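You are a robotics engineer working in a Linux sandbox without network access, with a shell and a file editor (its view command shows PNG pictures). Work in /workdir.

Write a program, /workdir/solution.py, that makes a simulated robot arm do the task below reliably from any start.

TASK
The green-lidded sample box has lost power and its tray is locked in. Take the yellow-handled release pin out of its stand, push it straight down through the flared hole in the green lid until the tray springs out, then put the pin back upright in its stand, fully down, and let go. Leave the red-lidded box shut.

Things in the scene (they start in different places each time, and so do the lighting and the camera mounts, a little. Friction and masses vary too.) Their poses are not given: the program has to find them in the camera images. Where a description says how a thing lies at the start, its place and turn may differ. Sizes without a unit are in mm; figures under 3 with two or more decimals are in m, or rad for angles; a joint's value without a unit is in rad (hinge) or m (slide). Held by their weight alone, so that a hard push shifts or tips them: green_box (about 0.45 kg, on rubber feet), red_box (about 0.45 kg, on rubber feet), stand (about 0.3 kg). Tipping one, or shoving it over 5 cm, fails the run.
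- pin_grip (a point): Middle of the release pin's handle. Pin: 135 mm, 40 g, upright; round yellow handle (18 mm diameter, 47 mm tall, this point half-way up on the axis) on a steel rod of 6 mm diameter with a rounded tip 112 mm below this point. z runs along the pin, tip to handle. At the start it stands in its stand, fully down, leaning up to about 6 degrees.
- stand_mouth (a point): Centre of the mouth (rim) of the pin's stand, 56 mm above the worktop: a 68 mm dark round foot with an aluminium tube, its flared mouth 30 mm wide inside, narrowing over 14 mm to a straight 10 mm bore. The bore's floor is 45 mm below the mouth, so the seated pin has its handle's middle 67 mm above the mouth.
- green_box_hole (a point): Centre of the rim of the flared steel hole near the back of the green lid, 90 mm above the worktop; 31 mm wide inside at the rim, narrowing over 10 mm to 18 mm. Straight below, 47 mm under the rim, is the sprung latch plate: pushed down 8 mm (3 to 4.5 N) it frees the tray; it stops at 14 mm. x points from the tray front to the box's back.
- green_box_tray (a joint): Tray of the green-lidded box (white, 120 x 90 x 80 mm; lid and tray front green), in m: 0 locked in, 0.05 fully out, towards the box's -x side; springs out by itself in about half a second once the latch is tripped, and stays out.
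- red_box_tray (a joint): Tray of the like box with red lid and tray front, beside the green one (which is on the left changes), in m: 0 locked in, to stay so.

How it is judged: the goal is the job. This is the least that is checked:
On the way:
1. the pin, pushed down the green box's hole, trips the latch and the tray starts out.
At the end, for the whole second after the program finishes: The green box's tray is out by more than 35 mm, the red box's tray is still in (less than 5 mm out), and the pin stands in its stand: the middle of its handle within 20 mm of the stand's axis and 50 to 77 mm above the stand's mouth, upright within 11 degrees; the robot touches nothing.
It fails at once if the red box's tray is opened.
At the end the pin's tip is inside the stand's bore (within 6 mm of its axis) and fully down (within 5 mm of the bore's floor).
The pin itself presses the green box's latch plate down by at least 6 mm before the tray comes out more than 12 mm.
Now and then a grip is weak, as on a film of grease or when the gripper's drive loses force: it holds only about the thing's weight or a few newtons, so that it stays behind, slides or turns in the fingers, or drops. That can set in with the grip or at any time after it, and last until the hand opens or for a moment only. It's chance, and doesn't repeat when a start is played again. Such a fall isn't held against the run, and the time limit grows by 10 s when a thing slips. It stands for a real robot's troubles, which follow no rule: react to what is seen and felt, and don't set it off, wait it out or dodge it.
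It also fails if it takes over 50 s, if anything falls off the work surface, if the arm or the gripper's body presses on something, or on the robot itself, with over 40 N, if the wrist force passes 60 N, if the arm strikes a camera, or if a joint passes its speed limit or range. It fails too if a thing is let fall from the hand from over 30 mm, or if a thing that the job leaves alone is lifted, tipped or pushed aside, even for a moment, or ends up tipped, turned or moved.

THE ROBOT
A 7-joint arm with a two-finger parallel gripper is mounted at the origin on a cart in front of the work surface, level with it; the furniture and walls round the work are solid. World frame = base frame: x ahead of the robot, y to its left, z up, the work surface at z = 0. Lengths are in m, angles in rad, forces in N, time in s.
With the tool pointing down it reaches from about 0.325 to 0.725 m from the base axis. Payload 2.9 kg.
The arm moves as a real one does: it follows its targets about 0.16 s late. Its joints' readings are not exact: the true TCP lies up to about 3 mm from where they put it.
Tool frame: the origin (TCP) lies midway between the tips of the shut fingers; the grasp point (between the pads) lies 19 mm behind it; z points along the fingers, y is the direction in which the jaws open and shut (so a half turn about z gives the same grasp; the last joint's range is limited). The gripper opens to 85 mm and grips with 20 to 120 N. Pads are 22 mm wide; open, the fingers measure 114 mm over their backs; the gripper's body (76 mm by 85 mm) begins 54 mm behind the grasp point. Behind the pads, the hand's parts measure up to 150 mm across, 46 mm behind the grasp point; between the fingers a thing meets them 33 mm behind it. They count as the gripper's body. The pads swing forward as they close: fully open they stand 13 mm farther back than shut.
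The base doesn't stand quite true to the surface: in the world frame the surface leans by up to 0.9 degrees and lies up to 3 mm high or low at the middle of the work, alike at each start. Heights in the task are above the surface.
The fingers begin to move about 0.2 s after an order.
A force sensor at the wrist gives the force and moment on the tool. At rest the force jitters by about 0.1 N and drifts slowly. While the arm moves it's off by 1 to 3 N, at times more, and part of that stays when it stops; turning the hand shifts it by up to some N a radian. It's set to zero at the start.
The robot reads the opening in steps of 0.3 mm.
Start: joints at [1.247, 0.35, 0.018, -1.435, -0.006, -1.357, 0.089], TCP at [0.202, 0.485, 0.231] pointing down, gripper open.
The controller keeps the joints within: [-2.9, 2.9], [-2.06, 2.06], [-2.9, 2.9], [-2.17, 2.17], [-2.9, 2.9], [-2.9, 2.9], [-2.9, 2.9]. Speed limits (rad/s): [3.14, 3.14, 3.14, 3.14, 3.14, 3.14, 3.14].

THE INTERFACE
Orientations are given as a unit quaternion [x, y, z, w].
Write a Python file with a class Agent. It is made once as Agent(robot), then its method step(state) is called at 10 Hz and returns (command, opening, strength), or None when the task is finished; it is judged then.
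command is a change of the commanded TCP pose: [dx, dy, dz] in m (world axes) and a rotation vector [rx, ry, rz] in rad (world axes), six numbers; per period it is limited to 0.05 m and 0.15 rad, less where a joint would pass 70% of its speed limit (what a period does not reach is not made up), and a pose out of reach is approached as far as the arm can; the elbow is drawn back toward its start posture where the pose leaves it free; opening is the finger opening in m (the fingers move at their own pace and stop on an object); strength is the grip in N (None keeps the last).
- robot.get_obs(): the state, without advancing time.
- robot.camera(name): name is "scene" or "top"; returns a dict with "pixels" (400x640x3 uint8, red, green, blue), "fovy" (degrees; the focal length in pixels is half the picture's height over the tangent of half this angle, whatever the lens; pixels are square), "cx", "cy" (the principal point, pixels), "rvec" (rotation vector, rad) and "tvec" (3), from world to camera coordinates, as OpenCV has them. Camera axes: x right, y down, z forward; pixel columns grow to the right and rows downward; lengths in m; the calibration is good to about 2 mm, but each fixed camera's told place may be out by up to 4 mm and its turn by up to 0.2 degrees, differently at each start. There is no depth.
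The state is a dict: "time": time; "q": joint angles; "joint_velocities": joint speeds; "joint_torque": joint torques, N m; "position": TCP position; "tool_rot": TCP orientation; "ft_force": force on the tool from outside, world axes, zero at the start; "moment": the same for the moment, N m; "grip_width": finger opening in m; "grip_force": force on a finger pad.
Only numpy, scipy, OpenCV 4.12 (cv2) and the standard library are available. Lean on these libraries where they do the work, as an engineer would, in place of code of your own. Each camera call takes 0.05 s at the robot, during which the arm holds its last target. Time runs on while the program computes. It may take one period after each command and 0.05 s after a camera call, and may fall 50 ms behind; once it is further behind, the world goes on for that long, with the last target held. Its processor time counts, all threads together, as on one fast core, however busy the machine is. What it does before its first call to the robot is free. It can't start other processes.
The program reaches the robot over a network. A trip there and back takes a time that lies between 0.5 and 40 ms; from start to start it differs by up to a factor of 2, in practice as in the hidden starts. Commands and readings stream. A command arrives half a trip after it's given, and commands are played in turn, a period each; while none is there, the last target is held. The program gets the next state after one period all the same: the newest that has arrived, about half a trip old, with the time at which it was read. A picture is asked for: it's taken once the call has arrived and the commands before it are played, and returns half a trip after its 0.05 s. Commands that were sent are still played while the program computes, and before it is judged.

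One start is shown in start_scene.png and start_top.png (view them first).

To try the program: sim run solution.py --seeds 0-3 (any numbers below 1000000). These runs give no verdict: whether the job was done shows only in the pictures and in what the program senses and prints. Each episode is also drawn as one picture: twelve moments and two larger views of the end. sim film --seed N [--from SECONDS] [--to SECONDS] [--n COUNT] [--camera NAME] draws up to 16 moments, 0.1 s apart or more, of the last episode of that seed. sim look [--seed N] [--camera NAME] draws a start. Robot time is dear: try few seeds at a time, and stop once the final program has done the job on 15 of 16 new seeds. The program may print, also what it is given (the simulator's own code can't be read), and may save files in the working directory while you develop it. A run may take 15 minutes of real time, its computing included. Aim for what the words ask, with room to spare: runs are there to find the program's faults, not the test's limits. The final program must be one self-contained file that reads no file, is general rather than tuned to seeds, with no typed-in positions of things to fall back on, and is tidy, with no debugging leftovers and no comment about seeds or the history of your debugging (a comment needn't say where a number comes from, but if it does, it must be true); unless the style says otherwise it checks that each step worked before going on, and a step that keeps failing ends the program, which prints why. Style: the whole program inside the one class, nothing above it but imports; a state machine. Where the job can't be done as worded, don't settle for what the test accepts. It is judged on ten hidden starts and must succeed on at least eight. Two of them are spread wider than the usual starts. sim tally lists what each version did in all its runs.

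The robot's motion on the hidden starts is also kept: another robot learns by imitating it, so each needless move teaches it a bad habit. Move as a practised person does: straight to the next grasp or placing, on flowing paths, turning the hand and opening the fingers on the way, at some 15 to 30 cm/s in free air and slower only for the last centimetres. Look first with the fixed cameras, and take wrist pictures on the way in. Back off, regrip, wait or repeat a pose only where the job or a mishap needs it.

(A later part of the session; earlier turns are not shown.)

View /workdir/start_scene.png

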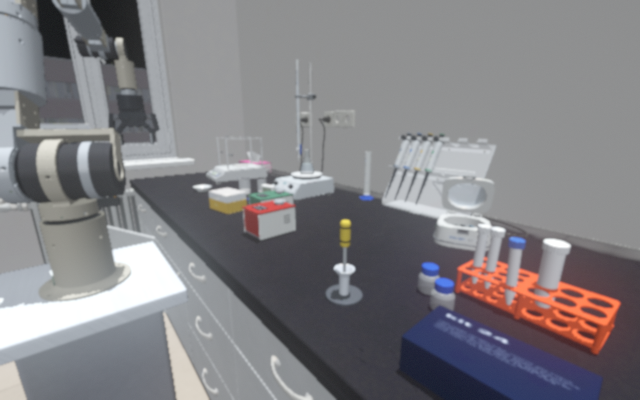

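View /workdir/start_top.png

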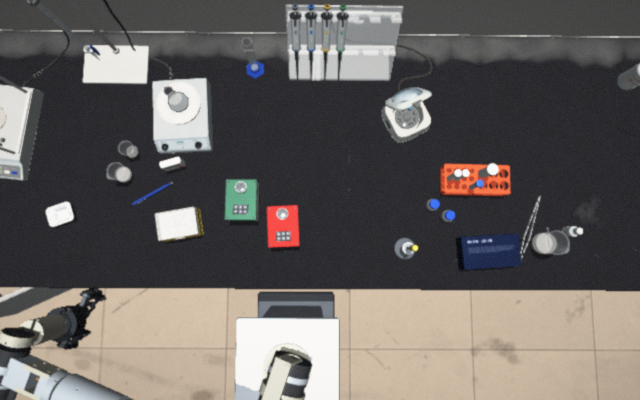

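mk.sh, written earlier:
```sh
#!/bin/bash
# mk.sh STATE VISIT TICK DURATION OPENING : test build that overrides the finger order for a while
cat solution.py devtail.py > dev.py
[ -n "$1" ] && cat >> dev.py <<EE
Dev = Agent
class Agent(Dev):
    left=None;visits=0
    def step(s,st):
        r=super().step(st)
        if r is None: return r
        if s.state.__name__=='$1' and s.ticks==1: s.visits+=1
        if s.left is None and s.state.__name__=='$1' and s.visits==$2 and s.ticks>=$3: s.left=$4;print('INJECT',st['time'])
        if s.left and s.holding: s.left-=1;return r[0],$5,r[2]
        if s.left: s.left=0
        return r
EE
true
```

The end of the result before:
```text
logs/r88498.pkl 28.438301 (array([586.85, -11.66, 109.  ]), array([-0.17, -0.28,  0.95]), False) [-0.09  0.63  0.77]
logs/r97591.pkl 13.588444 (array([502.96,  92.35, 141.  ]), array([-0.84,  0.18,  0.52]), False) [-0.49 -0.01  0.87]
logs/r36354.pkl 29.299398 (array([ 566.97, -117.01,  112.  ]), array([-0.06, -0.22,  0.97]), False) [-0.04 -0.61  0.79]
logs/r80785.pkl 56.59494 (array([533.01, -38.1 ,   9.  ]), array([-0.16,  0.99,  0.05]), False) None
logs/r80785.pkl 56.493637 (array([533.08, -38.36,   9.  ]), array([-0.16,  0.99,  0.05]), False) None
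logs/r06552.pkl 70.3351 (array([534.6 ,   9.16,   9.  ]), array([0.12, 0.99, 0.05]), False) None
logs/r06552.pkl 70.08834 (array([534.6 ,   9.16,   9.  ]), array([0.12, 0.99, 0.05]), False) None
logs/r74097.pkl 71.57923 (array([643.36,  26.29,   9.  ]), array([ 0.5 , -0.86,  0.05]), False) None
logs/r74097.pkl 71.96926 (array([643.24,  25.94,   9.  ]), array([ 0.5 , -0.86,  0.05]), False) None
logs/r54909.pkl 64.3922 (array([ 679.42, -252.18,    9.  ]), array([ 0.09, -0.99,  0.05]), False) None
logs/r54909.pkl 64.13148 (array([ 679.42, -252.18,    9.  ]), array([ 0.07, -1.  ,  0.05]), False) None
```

```bash
cd /workdir; python3 - <<'E'
from ed import *
rep('''            found = self.trace_rod(top, scene, pixel, middle) or self.pin_in_hole(middle)
''','''            stuck = self.pin_in_hole(middle)
            found = self.trace_rod(top, scene, pixel, middle, 35.0 if stuck else 20.0) or stuck
''')
rep("def trace_rod(self, top, scene, pixel, middle):","def trace_rod(self, top, scene, pixel, middle, least_score):")
rep("best, best_score = None, 0.0","best, best_score = None, least_score")
between("                on, left, right = (","                score = score + weight",'''                on, left, right = (self.sample(view, rods + k * aside)
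                                   - self.sample(self.first[view.name], rods + k * aside) for k in (0, -1, 1))
                ridge = (np.abs(on - (left + right) / 2) - np.abs(left - right) / 2).max(axis=2)
                ridge *= self.yellowness(self.sample(view, rods)) < 30
''')
rep("if self.ticks < 3 or (self.last_width","if self.ticks < 4 or (self.last_width")
rep('''        if ((self.weak or self.slid) and self.source is not None
                and np.linalg.norm((self.aim - self.lift_start)[:2]) < 0.03):
''','''        can_regrip = self.source is self.stand or (self.source is self.green and not self.regripped_in_hole)
        if (self.weak or self.slid) and can_regrip and np.linalg.norm((self.aim - self.lift_start)[:2]) < 0.03:
''')
rep("self.dbg=best_score\n","self.dbg=best_score\n")
save()
E
sed -i 's/35.0 if stuck else 20.0/0.0/' solution.py; python3 v6.py $(cat l.txt) logs/r80785.pkl logs/r06552.pkl | cut -c1-60; sed -i 's/middle, 0.0) or stuck/middle, 35.0 if stuck else 20.0) or stuck/; /self.dbg/d' solution.py
sed -i "s/if s.left and s.holding: s.left-=1;return r\[0\],\$5,r\[2\]/if s.left and s.holding: s.left-=1;return r[0],\$5,r[2]/" mk.sh
echo "== stays in stand"; ./mk.sh carry 1 1 3 0.021; sim run dev.py --seeds 5 | grep -v drawn
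echo "== weak in press"; ./mk.sh press 1 1 30 0.0172; sim run dev.py --seeds 6| grep -v drawn
echo "== left in hole"; ./mk.sh press 1 1 30 0.05; cat >> dev.py <<'E'
    once=True
    def press(s):
        if not s.once: return super().press()
        s.let_go(.05)
        if s.ticks>8: s.once=False;s.enter(s.stand_back)
E
sim run dev.py --seeds 1,7
```

```text
logs/r88498.pkl 17.142057 (array([586.85, -11.66, 109.  ]), 
logs/r97591.pkl 15.547234 (array([502.96,  92.35, 141.  ]), 
logs/r36354.pkl 18.32034 (array([ 566.97, -117.01,  112.  ])
logs/r80785.pkl 58.03351 (array([533.01, -38.1 ,   9.  ]), a
logs/r80785.pkl 57.944897 (array([533.08, -38.36,   9.  ]), 
logs/r06552.pkl 72.212494 (array([534.6 ,   9.16,   9.  ]), 
logs/r06552.pkl 72.116394 (array([534.6 ,   9.16,   9.  ]), 
== stays in stand
seed 5: ran (18.52 s, 0.05 s of it while the program computed)
  peaks (forces smoothed over 0.04 s; joint_speed as a share of its limit): {'wrist_N': 7.97, 'joint_speed': 0.22}
  printed:
    INJECT 4.8667
    5.7 s: the pin has slid -32 mm in the fingers
    5.7 s: the grip is failing
    Done: the tray is out and the pin is back in its stand.
    /workdir/logs/r03574.pkl arm [ 1.  -1.1  0. ] contact None mingrip 0.0 survey:0.5/0.5 [survey 0.0] [reach 0.3] [grip 4.2] [carry 4.9] [insert 5.3] insert:0.2/-32.5 [set_down 5.8] [retake 6.0] retake:-1.6/-3.5 [reach 6.8] [grip 7.4] [carry 8.1] carry:0.4/-3.0 [insert 9.7] insert:0.1/-1.5 [press 11.1] S:True watch:0.4/-2.0 [watch 12.2] [carry 12.4] carry:0.4/-2.0 [insert 14.0] insert:0.9/-1.5 [seat 15.7] [release 16.0] release:-8.2/-2.5
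1 run
== weak in press
seed 6: ran (22.45 s)
  peaks (forces smoothed over 0.04 s; joint_speed as a share of its limit): {'wrist_N': 9.63, 'joint_speed': 0.32}
  printed:
    7.6 s: the grip is failing
    INJECT 13.8167
    Done: the tray is out and the pin is back in its stand.
    /workdir/logs/r97591.pkl arm [-0.9  1.2  0. ] contact None mingrip 5.9 survey:-3.0/4.5 [survey 0.0] [reach 0.2] [grip 4.7] [carry 5.4] carry:0.5/-1.0 [insert 6.1] insert:0.5/-3.0 [set_down 7.7] [retake 7.9] retake:-9.0/1.0 [reach 8.7] [grip 8.8] [carry 9.7] carry:1.0/-2.0 [insert 12.4] insert:-0.2/-0.5 [press 13.8] S:True watch:-0.1/1.0 [watch 15.0] [carry 15.2] carry:-0.1/-2.5 [insert 18.1] insert:0.2/-0.5 [seat 19.7] [release 20.0] release:0.3/4.0
1 run
== left in hole
seed 1: ran (24.42 s, 0.14 s of it while the program computed)
  peaks (forces smoothed over 0.04 s; joint_speed as a share of its limit): {'wrist_N': 12.03, 'joint_speed': 0.34}
  printed:
    INJECT 7.6417
    Done: the tray is out and the pin is back in its stand.
    /workdir/logs/r88498.pkl arm [ 5.5 -4.7  0. ] contact None mingrip 0.0 survey:8.0/-0.5 [survey 0.0] [reach 0.3] [grip 4.1] [carry 4.8] carry:0.2/-1.5 [insert 6.3] insert:0.7/0.5 [press 7.6] [stand_back 8.5] S:False T:False [search 10.8] S:False T:False [reach 11.4] [grip 13.8] [carry 14.3] [insert 16.1] [press 17.6] S:True [watch 18.6] [carry 18.7] [insert 20.2] [seat 21.8] [release 22.1] release:-9.6/-3.0
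seed 7: ran (25.37 s, 0.14 s of it while the program computed)
  peaks (forces smoothed over 0.04 s; joint_speed as a share of its limit): {'wrist_N': 12.42, 'joint_speed': 0.6}
  printed:
    INJECT 7.7333
    Done: the tray is out and the pin is back in its stand.
    /workdir/logs/r36354.pkl arm [ 0.4 -0.3  0. ] contact None mingrip 0.0 survey:-1.3/-0.5 [survey 0.0] [reach 0.3] [grip 4.1] [carry 4.8] carry:0.3/-1.0 [insert 6.3] insert:0.8/0.5 [press 7.7] [stand_back 8.6] S:False T:False [search 10.8] S:False T:False [reach 11.4] [grip 13.9] [carry 14.5] [insert 16.9] [press 18.5] S:True [watch 19.5] [carry 19.7] [insert 21.3] [seat 22.9] [release 23.1] release:8.3/0.0
seed 1 drawn, picture: /workdir/pics/film_55_1.png
seed 7 drawn, picture: /workdir/pics/film_55_7.png
2 run
```

```bash
cd /workdir; python3 lg.py logs/r36354.pkl 13.3 19 | awk '{print}' | cut -c1-130 | awk 'NR%1==0' | head -60
echo "== felt weak in press"; ./mk.sh; cat >> dev.py <<'E'
    fake=0
    def hook(s,st):
        if s.fake==0 and s.state.__name__=='press' and s.ticks==4: s.fake=1
        if s.fake==1:
            st['grip_force']=min(st['grip_force'],9)
            if s.opening>0: s.fake=2
E
sim run dev.py --seeds 10-11 | grep -v drawn
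echo "== late drop"; ./mk.sh carry 1 99 3 0.021; sed -i 's/s.ticks>=99/len(s.plan)<10/' dev.py;  sim run dev.py --seeds 12-15
```

```text
13.32 reach [ 568.2 -109.6  130.0   88.4  -38.3] [ 0.6 -2.8 29.4] [ 1.0 -0.6  0.0] 38 38.0 0.0
13.42 reach [ 568.2 -109.6  120.0   88.4  -38.3] [ 1.1 -1.7 29.5] [ 0.1 -0.0 -0.2] 38 38.0 0.0
13.52 reach [ 568.2 -109.6  110.4   88.4  -38.3] [ 0.9 -0.9 28.7] [-0.2 -0.1 -0.2] 38 38.0 0.0
13.62 reach [ 568.2 -109.6  103.8   88.4  -38.3] [ 0.7 -0.4 25.0] [ 0.1  0.5 -0.6] 38 38.0 0.0
13.72 reach [ 568.2 -109.6  101.6   88.4  -38.3] [ 0.5 -0.4 17.3] [-0.3 -0.0 -1.0] 38 38.0 0.0
13.82 reach [ 568.2 -109.6  101.6   88.4  -38.3] [ 0.3 -0.2  9.1] [ 0.4  0.1 -0.0] 38 38.0 0.0
13.92 grip [ 568.2 -109.6  101.6   88.4  -38.3] [ 0.2 -0.1  4.1] [ 0.2  0.1 -0.7] 0 38.0 0.0
14.02 grip [ 568.2 -109.6  101.6   88.4  -38.3] [ 0.3 -0.1  2.0] [ 0.2  0.2 -0.5] 0 38.0 0.0
14.12 grip [ 568.2 -109.6  101.6   88.4  -38.3] [ 0.3 -0.1  1.2] [ 0.2  0.3 -0.2] 0 38.0 0.0
14.22 grip [ 568.2 -109.6  101.6   88.4  -38.3] [ 0.3 -0.1  0.7] [-0.1  0.1 -0.1] 0 28.5 0.0
14.32 grip [ 568.2 -109.6  101.6   88.4  -38.3] [ 0.3 -0.0  0.4] [ 0.3 -0.3  1.2] 0 16.9 37.1
14.42 grip [569.9 -48.8  24.2  88.4 -38.3] [0.4 0.4 0.0] [ 0.1 -0.5  3.0] 0 16.9 37.2
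14.52 carry [569.8 -50.3  26.1  88.4 -38.3] [ 0.5  2.0 -2.0] [-0.1 -0.7  4.6] 0 16.9 37.3
14.62 carry [569.7 -53.6  30.2  88.4 -38.3] [ 0.5  5.3 -6.2] [ 0.2 -0.3  4.7] 0 16.9 37.3
14.72 carry [569.6 -58.7  36.6  88.4 -38.3] [  0.6  10.2 -12.5] [0.2 0.8 3.5] 0 16.9 37.0
14.82 carry [569.4 -64.9  44.4  88.4 -38.3] [ -0.6  16.5 -20.0] [1.5 0.9 0.4] 0 16.9 36.4
14.92 carry [569.2 -71.4  52.7  88.4 -38.3] [ -2.0  22.2 -24.0] [ 0.3  1.2 -0.3] 0 16.9 36.7
15.02 carry [569.1 -78.0  61.0  88.4 -38.3] [ -0.4  22.2 -23.8] [ 0.5  0.4 -0.7] 0 16.9 36.7
15.12 carry [568.9 -84.5  69.3  88.4 -38.3] [ -0.0  18.8 -23.4] [0.6 1.2 0.3] 0 16.9 36.6
15.22 carry [568.7 -90.7  77.1  88.4 -38.3] [  0.4  17.2 -22.1] [0.7 1.8 0.4] 0 16.9 36.6
15.32 carry [568.6 -95.8  83.5  88.4 -38.3] [  0.7  16.1 -20.2] [0.7 0.8 0.3] 0 16.9 36.6
15.42 carry [568.5 -99.0  87.7  88.4 -38.3] [  0.9  13.8 -16.4] [ 0.1  0.8 -0.6] 0 16.9 36.7
15.52 carry [ 568.4 -100.5   92.0   88.4  -38.3] [  0.8   9.5 -13.5] [-0.1  0.9 -0.3] 0 16.9 36.7
15.62 carry [ 568.4 -100.9  101.2   88.4  -38.3] [  0.5   4.6 -16.8] [-0.3  0.6 -0.8] 0 16.9 36.6
15.72 carry [ 568.4 -100.8  113.8   88.4  -38.1] [  0.0   0.3 -24.5] [ 0.7  0.9 -0.8] 0 16.9 36.6
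15.82 carry [ 568.4 -100.4  122.6   88.4  -37.0] [ -0.6  -3.8 -26.9] [-0.0 -0.4 -1.3] 0 16.9 36.7
15.92 carry [568.5 -99.5 125.0  88.4 -34.6] [ -0.2  -4.0 -19.3] [ 0.5  0.8 -0.9] 0 16.9 36.7
16.02 carry [568.5 -98.2 125.0  88.4 -30.9] [-0.2 -6.0 -9.7] [-1.1 -0.5 -0.1] 0 16.9 36.7
16.12 carry [568.5 -96.6 125.0  88.4 -26.4] [ 0.3 -5.8 -2.1] [-1.0  0.7  0.1] 0 16.9 36.7
16.22 carry [568.6 -94.8 125.0  88.4 -21.6] [ 1.7 -5.3  1.5] [-0.1 -0.4 -1.2] 0 16.9 36.7
16.32 carry [568.6 -93.1 125.0  88.4 -16.8] [ 1.6 -4.5  2.1] [-0.3 -0.1 -1.2] 0 16.9 36.7
16.42 carry [568.7 -91.4 125.0  88.4 -12.0] [ 1.7 -3.7  2.5] [ 0.2 -0.0 -0.6] 0 16.9 36.7
16.52 carry [568.7 -89.7 125.0  88.4  -7.4] [ 1.7 -2.9  2.7] [0.4 0.2 0.2] 0 16.9 36.7
16.62 carry [568.8 -88.4 125.0  88.4  -3.7] [ 1.7 -1.9  2.9] [ 0.4 -0.3 -1.1] 0 16.9 36.7
16.72 carry [568.8 -87.5 125.0  88.4  -1.4] [2.3 2.8 3.2] [ 0.6  0.4 -0.3] 0 16.9 36.7
16.82 carry [568.8 -87.1 125.0  88.4  -0.3] [2.8 8.3 3.2] [ 0.7  0.2 -0.1] 0 16.9 36.7
16.92 insert [568.8 -87.0 120.0  88.4  -0.0] [ 3.8 16.4  8.4] [-0.7  1.8 -0.3] 0 16.9 36.7
17.02 insert [568.8 -87.0 111.3  88.4  -0.0] [ 3.6 14.8 17.1] [-0.3  0.2  0.3] 0 16.9 36.7
17.12 insert [568.8 -87.0 105.7  88.4  -0.0] [ 3.0 11.0 19.5] [ 0.0  0.1 -0.3] 0 16.9 36.7
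17.22 insert [568.8 -87.0 105.0  88.4  -0.0] [ 2.0  6.0 15.5] [ 0.4 -0.6  0.0] 0 16.9 36.7
17.32 insert [568.8 -87.0  99.3  88.4  -0.0] [ 1.1  3.1 16.4] [ 0.1 -0.6  0.0] 0 16.9 36.7
17.42 insert [568.8 -87.0  91.7  88.4  -0.0] [ 0.8  1.4 19.0] [-0.1 -0.1 -0.3] 0 16.9 36.7
17.52 insert [568.8 -87.0  85.7  88.4  -0.0] [ 0.7  0.3 19.7] [-0.3  0.2 -0.6] 0 16.9 36.7
17.62 insert [568.8 -87.0  79.7  88.4  -0.0] [ 0.5 -0.3 18.9] [ 0.1  0.3 -0.0] 0 16.9 36.7
17.72 insert [568.8 -87.0  73.7  88.4  -0.0] [ 0.4 -0.7 18.1] [-0.1  0.1 -0.4] 0 16.9 36.7
17.82 insert [568.8 -87.0  67.7  88.4  -0.0] [ 0.4 -1.1 17.8] [-0.1  0.3 -0.8] 0 16.9 36.7
17.92 insert [568.8 -87.0  61.7  88.4  -0.0] [ 0.4 -1.3 17.6] [ 0.1  0.8 -0.1] 0 16.9 36.7
18.02 insert [568.8 -87.0  55.7  88.4  -0.0] [ 0.4 -0.7 17.4] [0.1 0.1 0.6] 0 16.9 36.7
18.12 insert [568.8 -87.0  49.7  88.4  -0.0] [ 0.4 -0.3 17.4] [-0.3  0.3 -0.2] 0 16.9 36.7
18.22 insert [568.8 -87.0  44.9  88.4  -0.0] [ 0.4 -0.2 16.2] [-0.1 -0.2  0.2] 0 16.9 36.7
18.32 insert [568.8 -87.0  42.7  88.4  -0.0] [ 0.4 -0.1 12.4] [-0.5  0.2 -0.2] 0 16.9 36.7
18.42 insert [568.8 -87.0  40.5  88.4  -0.0] [0.3 0.0 9.2] [-0.4  0.2 -0.2] 0 16.9 36.7
18.52 press [568.8 -87.0  38.3  88.4  -0.0] [0.3 0.1 7.6] [-0.1  0.3 -0.2] 0 16.9 36.7
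18.62 press [568.8 -87.0  36.1  88.4  -0.0] [0.4 0.1 7.1] [-0.1  0.1 -0.3] 0 16.9 36.7
18.72 press [568.8 -87.0  33.9  88.4  -0.0] [ 0.9 -0.3  8.0] [-1.4  0.6  7.5] 0 16.9 38.1
18.82 press [568.8 -87.0  31.7  88.4  -0.0] [ 1.0 -0.4  8.5] [-1.3  0.7  8.2] 0 16.9 38.4
18.92 press [568.8 -87.0  30.9  88.4  -0.0] [ 1.0 -0.4  7.1] [-1.8  0.8  8.2] 0 16.9 38.4
== felt weak in press
seed 10: ran (22.33 s, 0.13 s of it while the program computed)
  peaks (forces smoothed over 0.04 s; joint_speed as a share of its limit): {'wrist_N': 7.98, 'joint_speed': 0.27}
  printed:
    9.2 s: the grip is failing
    Done: the tray is out and the pin is back in its stand.
    /workdir/logs/r14614.pkl arm [ 1.3 -1.8  0. ] contact None mingrip 9 survey:1.2/1.0 [survey 0.0] [reach 0.3] [grip 4.5] [carry 5.2] carry:0.4/-1.5 [insert 7.2] insert:-0.5/0.5 [press 8.5] S:False T:False watch:-0.2/-0.0 [watch 9.0] [set_down 9.3] [grip 10.6] [insert 11.1] S:False T:False watch:-0.2/-4.0 [watch 11.2] S:False T:False watch:-0.3/-3.5 S:False T:False watch:-0.3/-4.0 [press 12.1] S:False T:False watch:-0.3/-3.5 [watch 12.2] S:False T:False watch:-0.4/-3.5 S:False T:False watch:-0.4/-3.5 [press 13.2] S:False T:False watch:-0.3/-3.0 [watch 13.3] S:False T:False watch:-0.3/-3.5 S:False T:False watch:-0.3/-3.5 [press 14.2] S:False T:False watch:-0.3/-3.0 [watch 14.3] S:False T:False watch:-0.2/-4.0 S:False T:False watch:-0.2/-4.0 [press 15.3] S:False T:False watch:-0.2/-3.0 [watch 15.4] S:True watch:-0.1/-4.0 [carry 15.9] carry:-0.3/-4.0 [insert 18.0] insert:0.3/-4.0 [seat 19.7] [release 19.9] release:-5.9/-2.5
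seed 11: ran (47.49 s, 0.1 s of it while the program computed)
  peaks (forces smoothed over 0.04 s; joint_speed as a share of its limit): {'wrist_N': 14.74, 'joint_speed': 0.27}
  printed:
    9.7 s: the grip is failing
    16.3 s: the tray was not seen to come out
    22.4 s: the tray is not seen to be out
    25.2 s: cannot see the tray
    32.3 s: the grip is failing
    Done: the tray is out and the pin is back in its stand.
    /workdir/logs/r34343.pkl arm [ 2.2 -3.1  0. ] contact None mingrip 5.7 survey:0.9/0.0 [survey 0.0] [reach 0.3] [grip 4.6] [carry 5.3] carry:0.5/-0.5 [insert 7.6] insert:-0.7/1.5 [press 9.0] S:False T:False watch:-1.1/1.0 [watch 9.5] [set_down 9.8] [grip 10.7] [insert 11.2] S:False T:False watch:-1.7/-0.5 [watch 11.3] S:False T:False watch:-1.2/-0.5 S:False T:False watch:-1.1/-1.0 [press 12.2] S:False T:False watch:-0.9/-0.5 [watch 12.3] S:False T:False watch:-1.0/-1.5 S:False T:False watch:-1.0/-1.0 [press 13.3] S:False T:False watch:-0.9/-1.0 [watch 13.4] S:False T:False watch:-1.0/-1.0 S:False T:False watch:-1.0/-1.0 [press 14.3] S:False T:False watch:-0.9/-0.5 [watch 14.4] S:False T:False watch:-1.2/-1.0 S:False T:False watch:-1.2/-1.0 [press 15.4] S:False T:False watch:-1.1/-0.0 [watch 15.5] S:False T:False watch:-0.9/-1.0 S:False T:False watch:-1.1/-1.0 [carry 16.4] carry:-1.1/-3.5 [insert 19.0] insert:0.6/0.0 [seat 20.7] [release 21.1] release:-7.6/-3.0 S:False T:False [stand_back 22.5] S:False T:None [search 24.6] S:False T:None S:False T:None [stand_back 25.3] S:False T:False [search 27.1] S:False T:False [reach 27.6] [grip 30.9] [carry 31.7] [insert 31.9] insert:0.4/-2.0 [set_down 32.4] [retake 33.3] retake:3.2/-3.5 [reach 34.1] [grip 34.3] [carry 35.0] carry:0.6/-2.5 [insert 37.4] insert:-1.0/-0.5 [press 38.8] S:True watch:-0.9/-0.5 [watch 40.2] [carry 40.4] carry:-1.0/-2.0 [insert 43.1] insert:0.6/-1.5 [seat 44.6] [release 45.0] release:0.9/-4.0
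2 run
== late drop
seed 12: ran (25.99 s, 0.18 s of it while the program computed)
  peaks (forces smoothed over 0.04 s; joint_speed as a share of its limit): {'wrist_N': 36.64, 'joint_speed': 0.47}
  printed:
    INJECT 5.7667
    6.4 s: the pin left the fingers
    Done: the tray is out and the pin is back in its stand.
    /workdir/logs/r16066.pkl arm [ 2.8 -2.1  0. ] contact None mingrip 0.0 survey:1.5/0.5 [survey 0.0] [reach 0.3] [grip 4.1] [carry 4.8] carry:0.2/-1.5 [stand_back 6.5] S:False T:False [search 8.5] S:False T:False [reach 9.1] [grip 12.7] [carry 13.3] [insert 17.0] [press 18.6] S:True [watch 19.8] [carry 20.0] [insert 21.9] [seat 23.5] [release 23.7] release:8.1/1.0
seed 13: ran (28.53 s, 0.18 s of it while the program computed)
  peaks (forces smoothed over 0.04 s; joint_speed as a share of its limit): {'wrist_N': 9.0, 'joint_speed': 0.62}
  printed:
    INJECT 6.0333
    6.6 s: the pin left the fingers
    24.2 s: the pin is not seen standing in its stand
    Done: the tray is out and the pin is back in its stand.
    /workdir/logs/r53264.pkl arm [ 0.2 -0.2  0. ] contact None mingrip 0.0 survey:-3.8/2.5 [survey 0.0] [reach 0.3] [grip 4.3] [carry 5.0] carry:0.5/0.0 [stand_back 6.7] S:False T:False [search 8.5] S:False T:False [reach 9.1] [grip 13.2] [carry 13.8] [insert 16.8] [press 18.2] S:True [watch 19.3] [carry 19.5] [insert 21.5] [seat 23.0] [release 23.2] release:None [stand_back 24.3] [search 26.9]
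seed 14: ran (27.13 s, 0.17 s of it while the program computed)
  peaks (forces smoothed over 0.04 s; joint_speed as a share of its limit): {'wrist_N': 7.07, 'joint_speed': 0.48}
  printed:
    INJECT 5.75
    6.3 s: the pin left the fingers
    22.8 s: the pin is not seen standing in its stand
    Done: the tray is out and the pin is back in its stand.
    /workdir/logs/r00694.pkl arm [ 4.  -3.4  0. ] contact None mingrip 0.0 survey:1.1/2.5 [survey 0.0] [reach 0.3] [grip 4.2] [carry 4.9] carry:0.5/-0.5 [stand_back 6.5] S:False T:False [search 8.2] S:False T:False [reach 8.8] [grip 12.3] [carry 12.9] [insert 15.7] [press 17.1] S:True [watch 18.1] [carry 18.2] [insert 20.0] [seat 21.6] [release 21.8] release:None [stand_back 22.9] [search 25.4]
seed 15: ran (25.5 s, 0.11 s of it while the program computed)
  peaks (forces smoothed over 0.04 s; joint_speed as a share of its limit): {'wrist_N': 7.31, 'joint_speed': 0.33}
  printed:
    INJECT 6.0083
    6.6 s: the pin left the fingers
    Done: the tray is out and the pin is back in its stand.
    /workdir/logs/r76058.pkl arm [ 2.7 -3.   0. ] contact None mingrip 0.0 survey:5.8/-1.5 [survey 0.0] [reach 0.2] [grip 4.1] [carry 4.8] carry:0.8/-3.5 [stand_back 6.7] S:False T:False [search 8.5] S:False T:False [reach 9.1] [grip 12.8] [carry 13.4] [insert 16.4] [press 17.8] S:True [watch 18.9] [carry 19.1] [insert 21.2] [seat 22.8] [release 23.2] release:-0.2/1.5
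seed 12 drawn, picture: /workdir/pics/film_61_12.png
seed 13 drawn, picture: /workdir/pics/film_61_13.png
seed 14 drawn, picture: /workdir/pics/film_61_14.png
seed 15 drawn, picture: /workdir/pics/film_61_15.png
4 run
```

```bash
cd /workdir; python3 lg.py logs/r16066.pkl | tr -d '[]' | awk '{f=sqrt($11^2+$12^2+$13^2); if (f>3.5) print}' | head -40; python3 v4.py search logs/r16066.pkl logs/r53264.pkl logs/r00694.pkl logs/r76058.pkl; python3 lg.py logs/r14614.pkl 8.5 11.3
```

View /workdir/pics/a.png

```text
13.11 grip  364.5 -132.9   -0.0  117.0    0.0 -4.7 -3.4  1.0 -12.9   6.9  22.9 0 16.6 39.9
13.21 grip  414.8 -231.6    3.2  117.0    0.0 -7.1 -4.6 -0.1 -11.7   3.1  28.4 0 16.6 43.6
13.31 carry  414.8 -231.6    7.2  117.0    0.0 -7.4 -4.7 -4.3 -11.1   5.0  32.0 0 16.6 45.7
13.41 carry  414.8 -231.6   16.0  117.0    0.0  -7.5  -4.8 -13.1 -11.2   4.7  32.3 0 16.6 45.7
13.51 carry  414.8 -231.6   29.5  117.0    0.0  -7.3  -4.5 -26.5 -5.1 -0.8  7.9 0 16.6 35.3
19.01 press  656.6 -165.8   31.9   17.0  -86.9 0.5 0.7 8.1 0.1 0.2 4.1 0 16.6 34.1
19.11 press  656.6 -165.8   29.7   17.0  -86.9 1.3 0.9 9.9 -0.5  0.0  8.1 0 16.6 34.1
19.21 press  656.6 -165.8   29.0   17.0  -86.9 1.4 0.9 8.6 -0.6  0.7  7.8 0 16.6 34.1
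19.31 press  656.6 -165.8   29.0   17.0  -86.9 1.2 0.9 6.4 -0.5  0.2  7.6 0 16.6 34.1
19.41 press  656.6 -165.8   29.0   17.0  -86.9 1.1 0.8 4.7 -0.2  0.3  7.4 0 16.6 34.1
19.51 press  656.6 -165.8   29.0   17.0  -86.9 0.9 0.7 3.6 -0.3  0.2  6.5 0 16.6 34.1
19.61 press  656.6 -165.8   29.0   17.0  -86.9 0.8 0.7 3.2 -0.3  0.2  6.0 0 16.6 34.1
19.71 press  656.6 -165.8   29.0   17.0  -86.9 0.7 0.6 2.9  0.3 -0.2  3.5 0 16.6 34.1
19.81 watch  656.6 -165.8   30.0   17.0  -86.9 0.6 0.1 1.2 -0.1  0.3  3.8 0 16.6 34.0
19.99 carry  656.6 -165.8   34.4   17.0  -86.9  0.6 -0.1 -3.3 -0.1  0.2  3.9 0 16.6 34.0
20.09 carry  656.6 -165.8   44.0   17.0  -86.9   0.5  -0.1 -13.4 -0.2  0.5  4.1 0 16.6 34.0
8.54 press [665.3  13.5  40.5  36.1   0.0] [-0.1 -0.7  8.9] [-0.4  0.2 -0.9] 0 16.9 34.1
8.64 press [665.3  13.5  38.3  36.1   0.0] [-0.1 -0.4  7.2] [-0.6  0.4  0.0] 0 16.9 34.1
8.74 press [665.3  13.5  36.1  36.1   0.0] [-0.0 -0.2  6.7] [-0.4  0.3 -0.7] 0 16.9 34.1
8.84 press [665.3  13.5  33.9  36.1   0.0] [ 0.3 -0.2  7.4] [-1.5  0.3  4.7] 0 16.9 34.6
8.94 press [665.3  13.5  40.3  36.1   0.0] [ 0.6 -0.1  0.0] [-1.9  0.2  7.7] 0 16.9 9.0
9.04 watch [665.3  13.5  40.3  36.1   0.0] [ 0.6 -0.1 -1.8] [-1.0 -0.1  6.8] 0 16.9 9.0
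9.29 set_down [665.3  13.5  41.6  36.1   0.0] [ 0.1 -0.2 -3.1] [ 0.0 -0.3  6.0] 0 16.9 9.0
9.39 set_down [665.3  13.5  43.0  36.1   0.0] [ 0.0 -0.3 -4.5] [0.1 0.1 6.0] 0 16.9 9.0
9.49 set_down [665.3  13.5  43.0  36.1   0.0] [ 0.1 -0.2 -4.5] [ 0.2 -0.3  6.2] 0 16.9 9.0
9.59 set_down [665.3  13.5  43.0  36.1   0.0] [-0.1 -0.2 -4.5] [ 0.4 -0.3  5.7] 0 16.9 9.0
9.69 set_down [665.3  13.5  43.0  36.1   0.0] [-0.2 -0.3 -4.4] [ 0.6 -0.1  4.6] 0 16.9 9.0
9.79 set_down [665.3  13.5  43.0  36.1   0.0] [-0.5 -0.2 -4.3] [ 0.8 -0.2  3.9] 0 16.9 9.0
9.89 set_down [665.3  13.5  43.0  36.1   0.0] [-1.3 -0.0 -4.1] [0.2 0.4 2.1] 0 16.9 9.0
9.99 set_down [665.3  13.5  43.0  36.1   0.0] [-1.7  0.1 -3.9] [-0.2  0.2  0.7] 0 16.9 9.0
10.09 set_down [665.3  13.5  43.0  36.1   0.0] [-1.8  0.0 -3.7] [-0.5  0.4 -0.3] 0 16.9 9.0
10.19 set_down [665.3  13.5  43.0  36.1   0.0] [-1.6 -0.1 -3.4] [-0.3  0.3 -0.8] 0 16.9 9.0
10.29 set_down [664.3  13.2  42.0  35.8   0.1] [ 0.0  0.0 -1.0] [-0.3  0.4 -0.4] 0 16.9 9.0
10.39 set_down [664.3  13.2  43.0  35.8   0.1] [ 0.4 -0.1 -1.0] [ 0.0  0.4 -0.5] 0 16.9 9.0
10.49 set_down [663.8  12.9 133.3  35.8   0.1] [ 0.6 -0.4  0.2] [ 0.0  0.3 -0.7] 24 16.9 9.0
10.59 grip [663.8  12.9 133.3  35.8   0.1] [ 0.4 -0.6  1.2] [-0.3  0.5 -0.8] 0 16.9 9.0
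10.69 grip [663.8  12.9 133.3  35.8   0.1] [ 0.3 -0.5  1.8] [-0.4  0.3 -0.8] 0 16.9 34.1
10.79 grip [663.8  12.9 133.3  35.8   0.1] [ 0.5 -0.5  2.2] [-0.2  0.3  0.3] 0 23.8 0.0
10.89 grip [663.8  12.9 133.3  35.8   0.1] [ 0.7 -0.3  2.6] [0.1 0.2 0.6] 0 16.9 34.6
10.99 grip [664.1  13.1  40.5  35.8   0.1] [ 1.1 -0.2  2.6] [-0.2  0.1  0.6] 0 16.9 34.6
11.09 insert [664.1  13.1  38.3  35.8   0.1] [ 1.0 -0.1  4.8] [-0.4  0.3  0.6] 0 16.9 34.6
11.19 watch [664.1  13.1  38.3  35.8   0.1] [ 1.0 -0.1  4.8] [-0.3  0.1  0.4] 0 16.9 34.6
```

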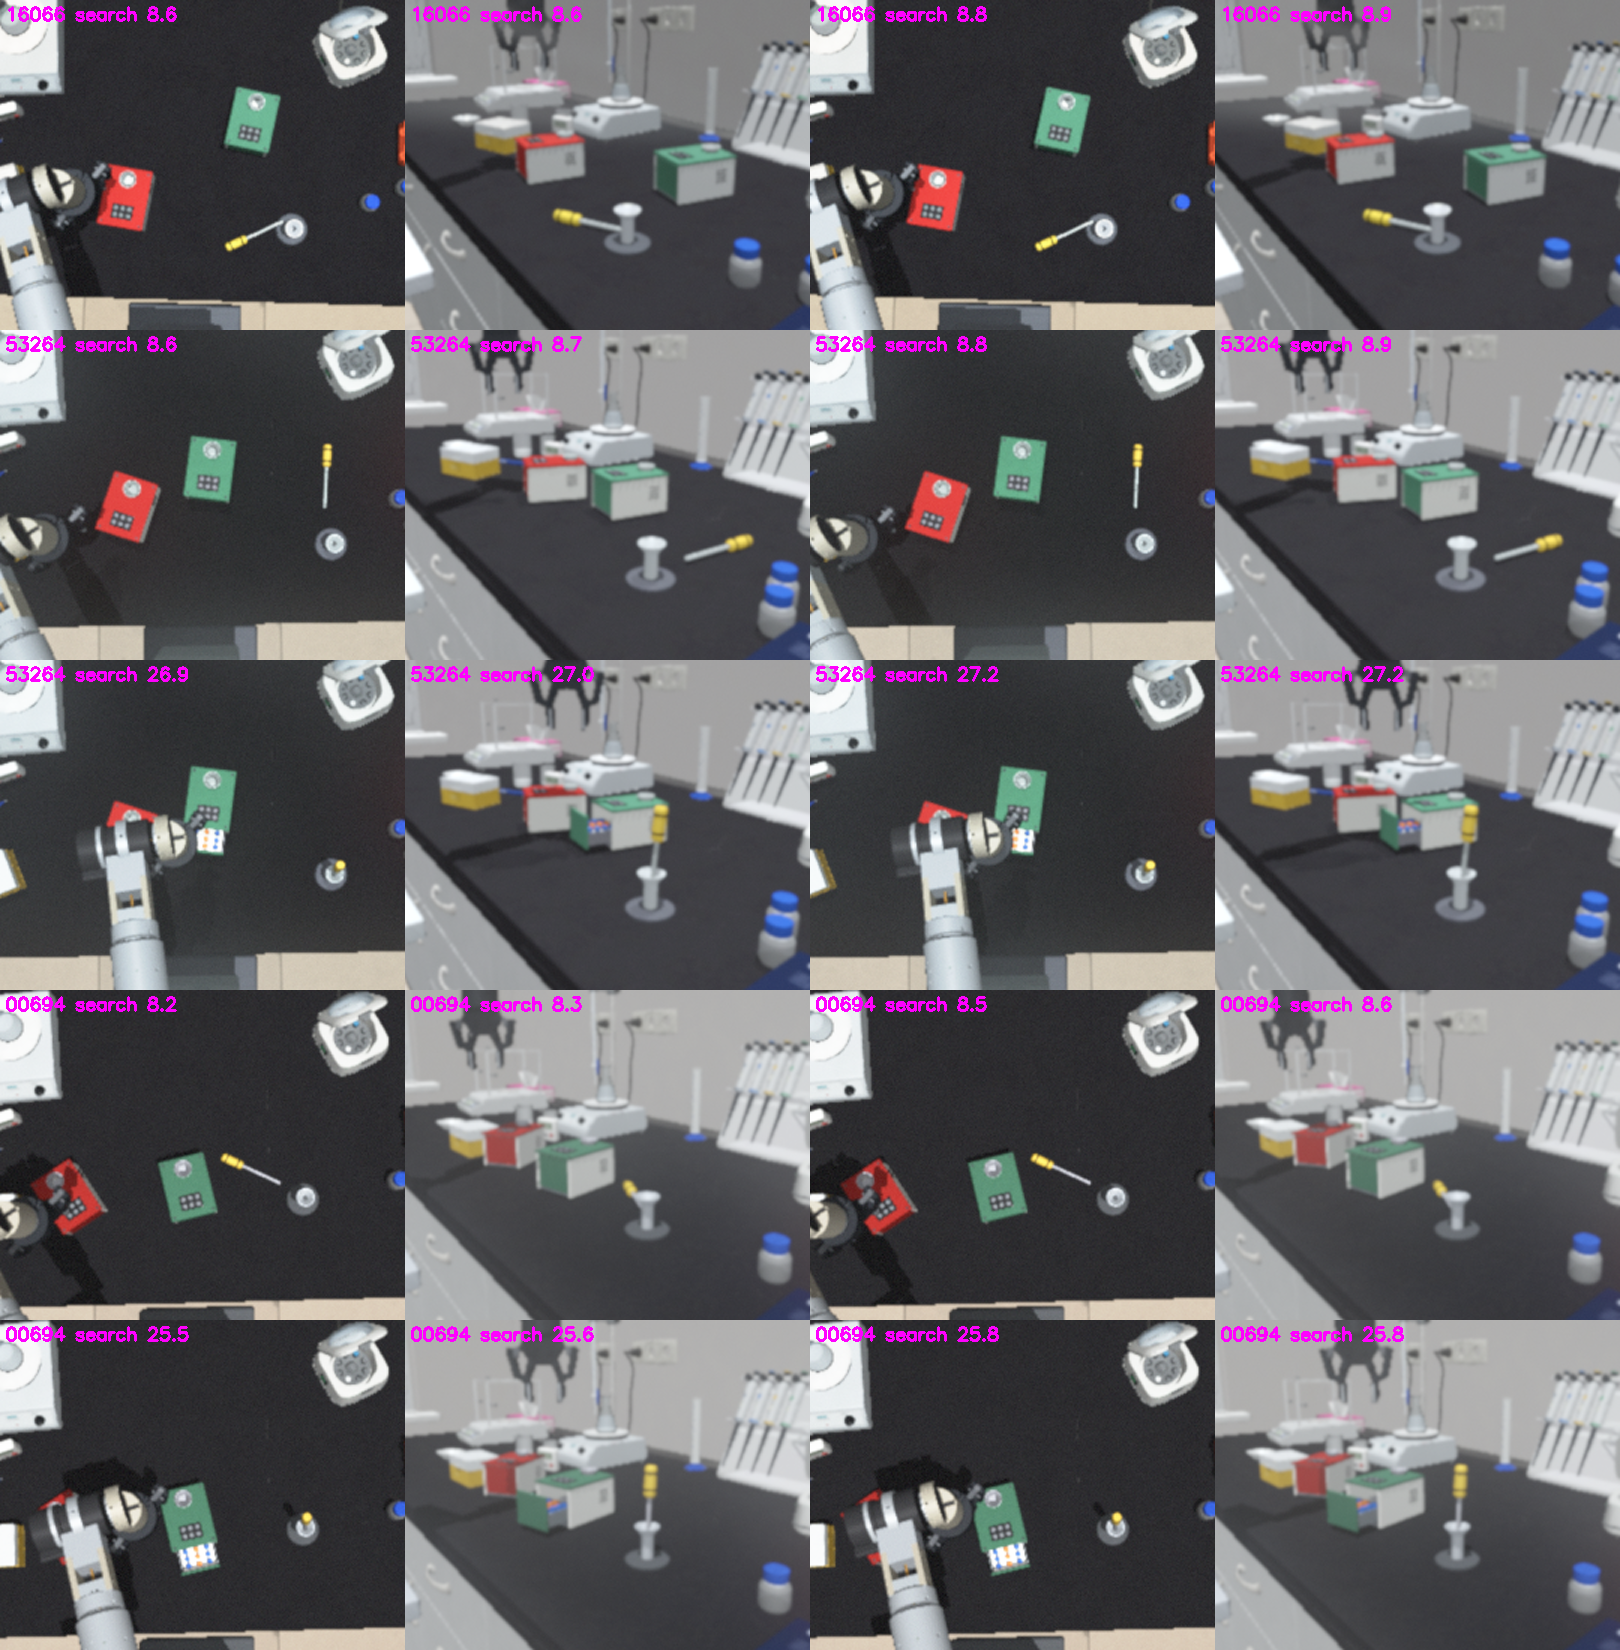

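```bash
cd /workdir; python3 - <<'E'
from ed import *
rep("spare = self.HANDLE_RADIUS + 0.019 * axis[2] - 0.011 * abs(np.sin(pitch)) - 0.001","spare = self.HANDLE_RADIUS - 0.011 * abs(np.sin(pitch)) - 0.002")
rep('''        if self.ticks < 4 or (self.last_width - self.width > 0.0007 and self.ticks < 15):
            return
        if self.width > self.HELD_WIDTH[1] and self.ticks < 15:
            return
''','''        if self.push()[2] > 3 * self.TOUCH_FORCE:      # the pads swing forward as they close
            self.nudge(0.0015 * self.Z)
        closing = abs(self.last_width - self.width) > 0.0007 or self.width > self.HELD_WIDTH[1]
        if self.ticks < 4 or (closing and self.ticks < 15):
            return
''')
rep("        elif self.idle >= 4:\n","        elif min(self.idle, self.ticks) >= 4:\n")
rep("abs(self.pose[2] - self.rest_z) > 0.003:","self.pose[2] > self.rest_z + 0.003:")
rep('''            bearing = np.arctan2(self.aim[1], self.aim[0]) + 0.6
            bearing = min(bearing, self.START_JOINTS[0])
''','''            wanted = [self.aim] + [self.green.centre] * (self.pressed and not self.tray_seen)
            bearing = min(max(np.arctan2(place[1], place[0]) for place in wanted) + 0.6, self.START_JOINTS[0])
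''')
save()
E
echo "== felt weak in press"; ./mk.sh; cat >> dev.py <<'E'
    fake=0
    def hook(s,st):
        if s.fake==0 and s.state.__name__=='press' and s.ticks==4: s.fake=1
        if s.fake==1:
            st['grip_force']=min(st['grip_force'],9)
            if s.opening>0: s.fake=2
E
sim run dev.py --seeds 11 | grep -v drawn
echo "== drop on box"; ./mk.sh carry 1 99 3 0.021; sed -i 's/s.ticks>=99/(abs(s.aim[1]-s.red.centre[1]+.04)<.025 or len(s.plan)<5)/' dev.py;  sim run dev.py --seeds 0,2,6,8,9 | tee o.txt;  python3 v4.py search $(grep -o 'logs/r[0-9]*.pkl' o.txt)
```

View /workdir/pics/a.png

```text
== felt weak in press
seed 11: ran (22.74 s)
  peaks (forces smoothed over 0.04 s; joint_speed as a share of its limit): {'wrist_N': 9.27, 'joint_speed': 0.27}
  printed:
    9.6 s: the grip is failing
    Done: the tray is out and the pin is back in its stand.
    /workdir/logs/r34343.pkl arm [ 2.2 -3.1  0. ] contact None mingrip 9 survey:0.9/0.0 [survey 0.0] [reach 0.2] [grip 4.5] [carry 5.2] carry:0.6/-0.5 [insert 7.6] insert:-0.7/1.5 [press 9.0] S:False T:False watch:-1.0/1.0 [watch 9.5] [set_down 9.7] [grip 10.3] [insert 10.8] [press 10.9] S:False T:False watch:-0.4/2.0 [watch 11.9] S:False T:False watch:-0.5/2.0 S:False T:False watch:-0.4/2.0 [press 12.9] S:False T:False watch:-0.9/1.5 [watch 13.6] S:False T:False watch:-0.9/1.5 S:False T:False watch:-0.9/1.5 [press 14.5] S:True watch:-0.7/2.0 [watch 15.2] [carry 15.4] carry:-0.5/0.5 [insert 18.0] insert:0.5/2.0 [seat 19.7] [release 20.3] release:0.9/-3.5
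1 run
== drop on box
seed 0: ran (28.26 s, 0.08 s of it while the program computed)
  peaks (forces smoothed over 0.04 s; joint_speed as a share of its limit): {'wrist_N': 7.07, 'joint_speed': 0.53}
  printed:
    INJECT 6.175
    6.8 s: the pin left the fingers
    24.0 s: the pin is not seen standing in its stand
    Done: the tray is out and the pin is back in its stand.
    /workdir/logs/r63135.pkl arm [-0.7  0.7  0. ] contact None mingrip 0.0 survey:0.4/1.0 [survey 0.0] [reach 0.2] [grip 4.2] [carry 4.9] carry:0.2/-1.0 [stand_back 6.9] S:False T:False [search 8.8] S:False T:False [reach 9.3] [grip 12.8] [carry 13.4] [insert 16.2] [press 17.6] S:True [watch 18.7] [carry 18.9] [insert 21.2] [seat 22.7] [release 23.0] release:None [stand_back 24.1] [search 26.6]
seed 2: ran (20.56 s)
  peaks (forces smoothed over 0.04 s; joint_speed as a share of its limit): {'wrist_N': 7.74, 'joint_speed': 0.25}
  printed:
    5.8 s: the grip is failing
    Done: the tray is out and the pin is back in its stand.
    /workdir/logs/r80785.pkl arm [-0.3  0.4  0. ] contact None mingrip 16.7 survey:-4.3/-4.0 [survey 0.0] [reach 0.2] [grip 4.5] [carry 5.2] [insert 5.4] insert:0.5/1.5 [set_down 5.9] [retake 6.4] retake:-9.7/-2.0 [reach 7.1] [grip 7.5] [carry 8.3] carry:0.5/-1.0 [insert 10.9] insert:-3.7/3.0 [press 12.3] S:True watch:-4.2/2.0 [watch 13.4] [carry 13.5] carry:-3.8/1.5 [insert 16.2] insert:0.4/1.0 [seat 17.8] [release 18.1] release:-6.9/-3.0
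seed 6: ran (28.92 s, 0.08 s of it while the program computed)
  peaks (forces smoothed over 0.04 s; joint_speed as a share of its limit): {'wrist_N': 7.18, 'joint_speed': 0.32}
  printed:
    INJECT 6.9917
    7.6 s: the pin left the fingers
    Done: the tray is out and the pin is back in its stand.
    /workdir/logs/r97591.pkl arm [-0.9  1.2  0. ] contact None mingrip 0.0 survey:-3.0/4.5 [survey 0.0] [reach 0.2] [grip 4.7] [carry 5.4] carry:0.5/-1.0 [stand_back 7.7] S:False T:False [search 9.4] S:False T:False [reach 10.0] [grip 14.1] [carry 14.7] [insert 17.6] [press 19.0] S:False T:False [watch 20.1] S:False T:False S:False T:False [press 21.1] S:True [watch 21.8] [carry 21.9] [insert 24.7] [seat 26.3] [release 26.6] release:-4.9/4.0
seed 8: ran (28.82 s, 0.08 s of it while the program computed)
  peaks (forces smoothed over 0.04 s; joint_speed as a share of its limit): {'wrist_N': 6.95, 'joint_speed': 0.34}
  printed:
    INJECT 7.075
    7.7 s: the pin left the fingers
    Done: the tray is out and the pin is back in its stand.
    /workdir/logs/r74097.pkl arm [ 0.9 -1.2  0. ] contact None mingrip 0.0 survey:-0.5/4.5 [survey 0.0] [reach 0.2] [grip 4.7] [carry 5.4] carry:1.0/-1.5 [stand_back 7.8] S:False T:False [search 9.5] S:False T:False [reach 10.0] [grip 13.5] [carry 14.1] [insert 16.9] [press 18.4] S:False T:False [watch 19.6] S:False T:False S:False T:False [press 20.6] S:True [watch 21.3] [carry 21.4] [insert 24.6] [seat 26.2] [release 26.5] release:-1.2/4.0
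seed 9: ran (10.69 s, 0.08 s of it while the program computed)
  peaks (forces smoothed over 0.04 s; joint_speed as a share of its limit): {'wrist_N': 1.89, 'joint_speed': 0.23}
  printed:
    INJECT 6.1083
    6.8 s: the pin left the fingers
    Giving up: the fallen pin lies where the hand cannot take it up without a collision
    /workdir/logs/r54909.pkl arm [-0.6  0.8  0. ] contact None mingrip 0.0 survey:-4.3/1.0 [survey 0.0] [reach 0.2] [grip 4.2] [carry 4.9] carry:0.4/-1.5 [insert 6.5] insert:None [stand_back 6.9] S:False T:False [search 8.9] S:False T:False
seed 0 drawn, picture: /workdir/pics/film_67_0.png
seed 2 drawn, picture: /workdir/pics/film_67_2.png
seed 6 drawn, picture: /workdir/pics/film_67_6.png
seed 8 drawn, picture: /workdir/pics/film_67_8.png
seed 9 drawn, picture: /workdir/pics/film_67_9.png
5 run
```

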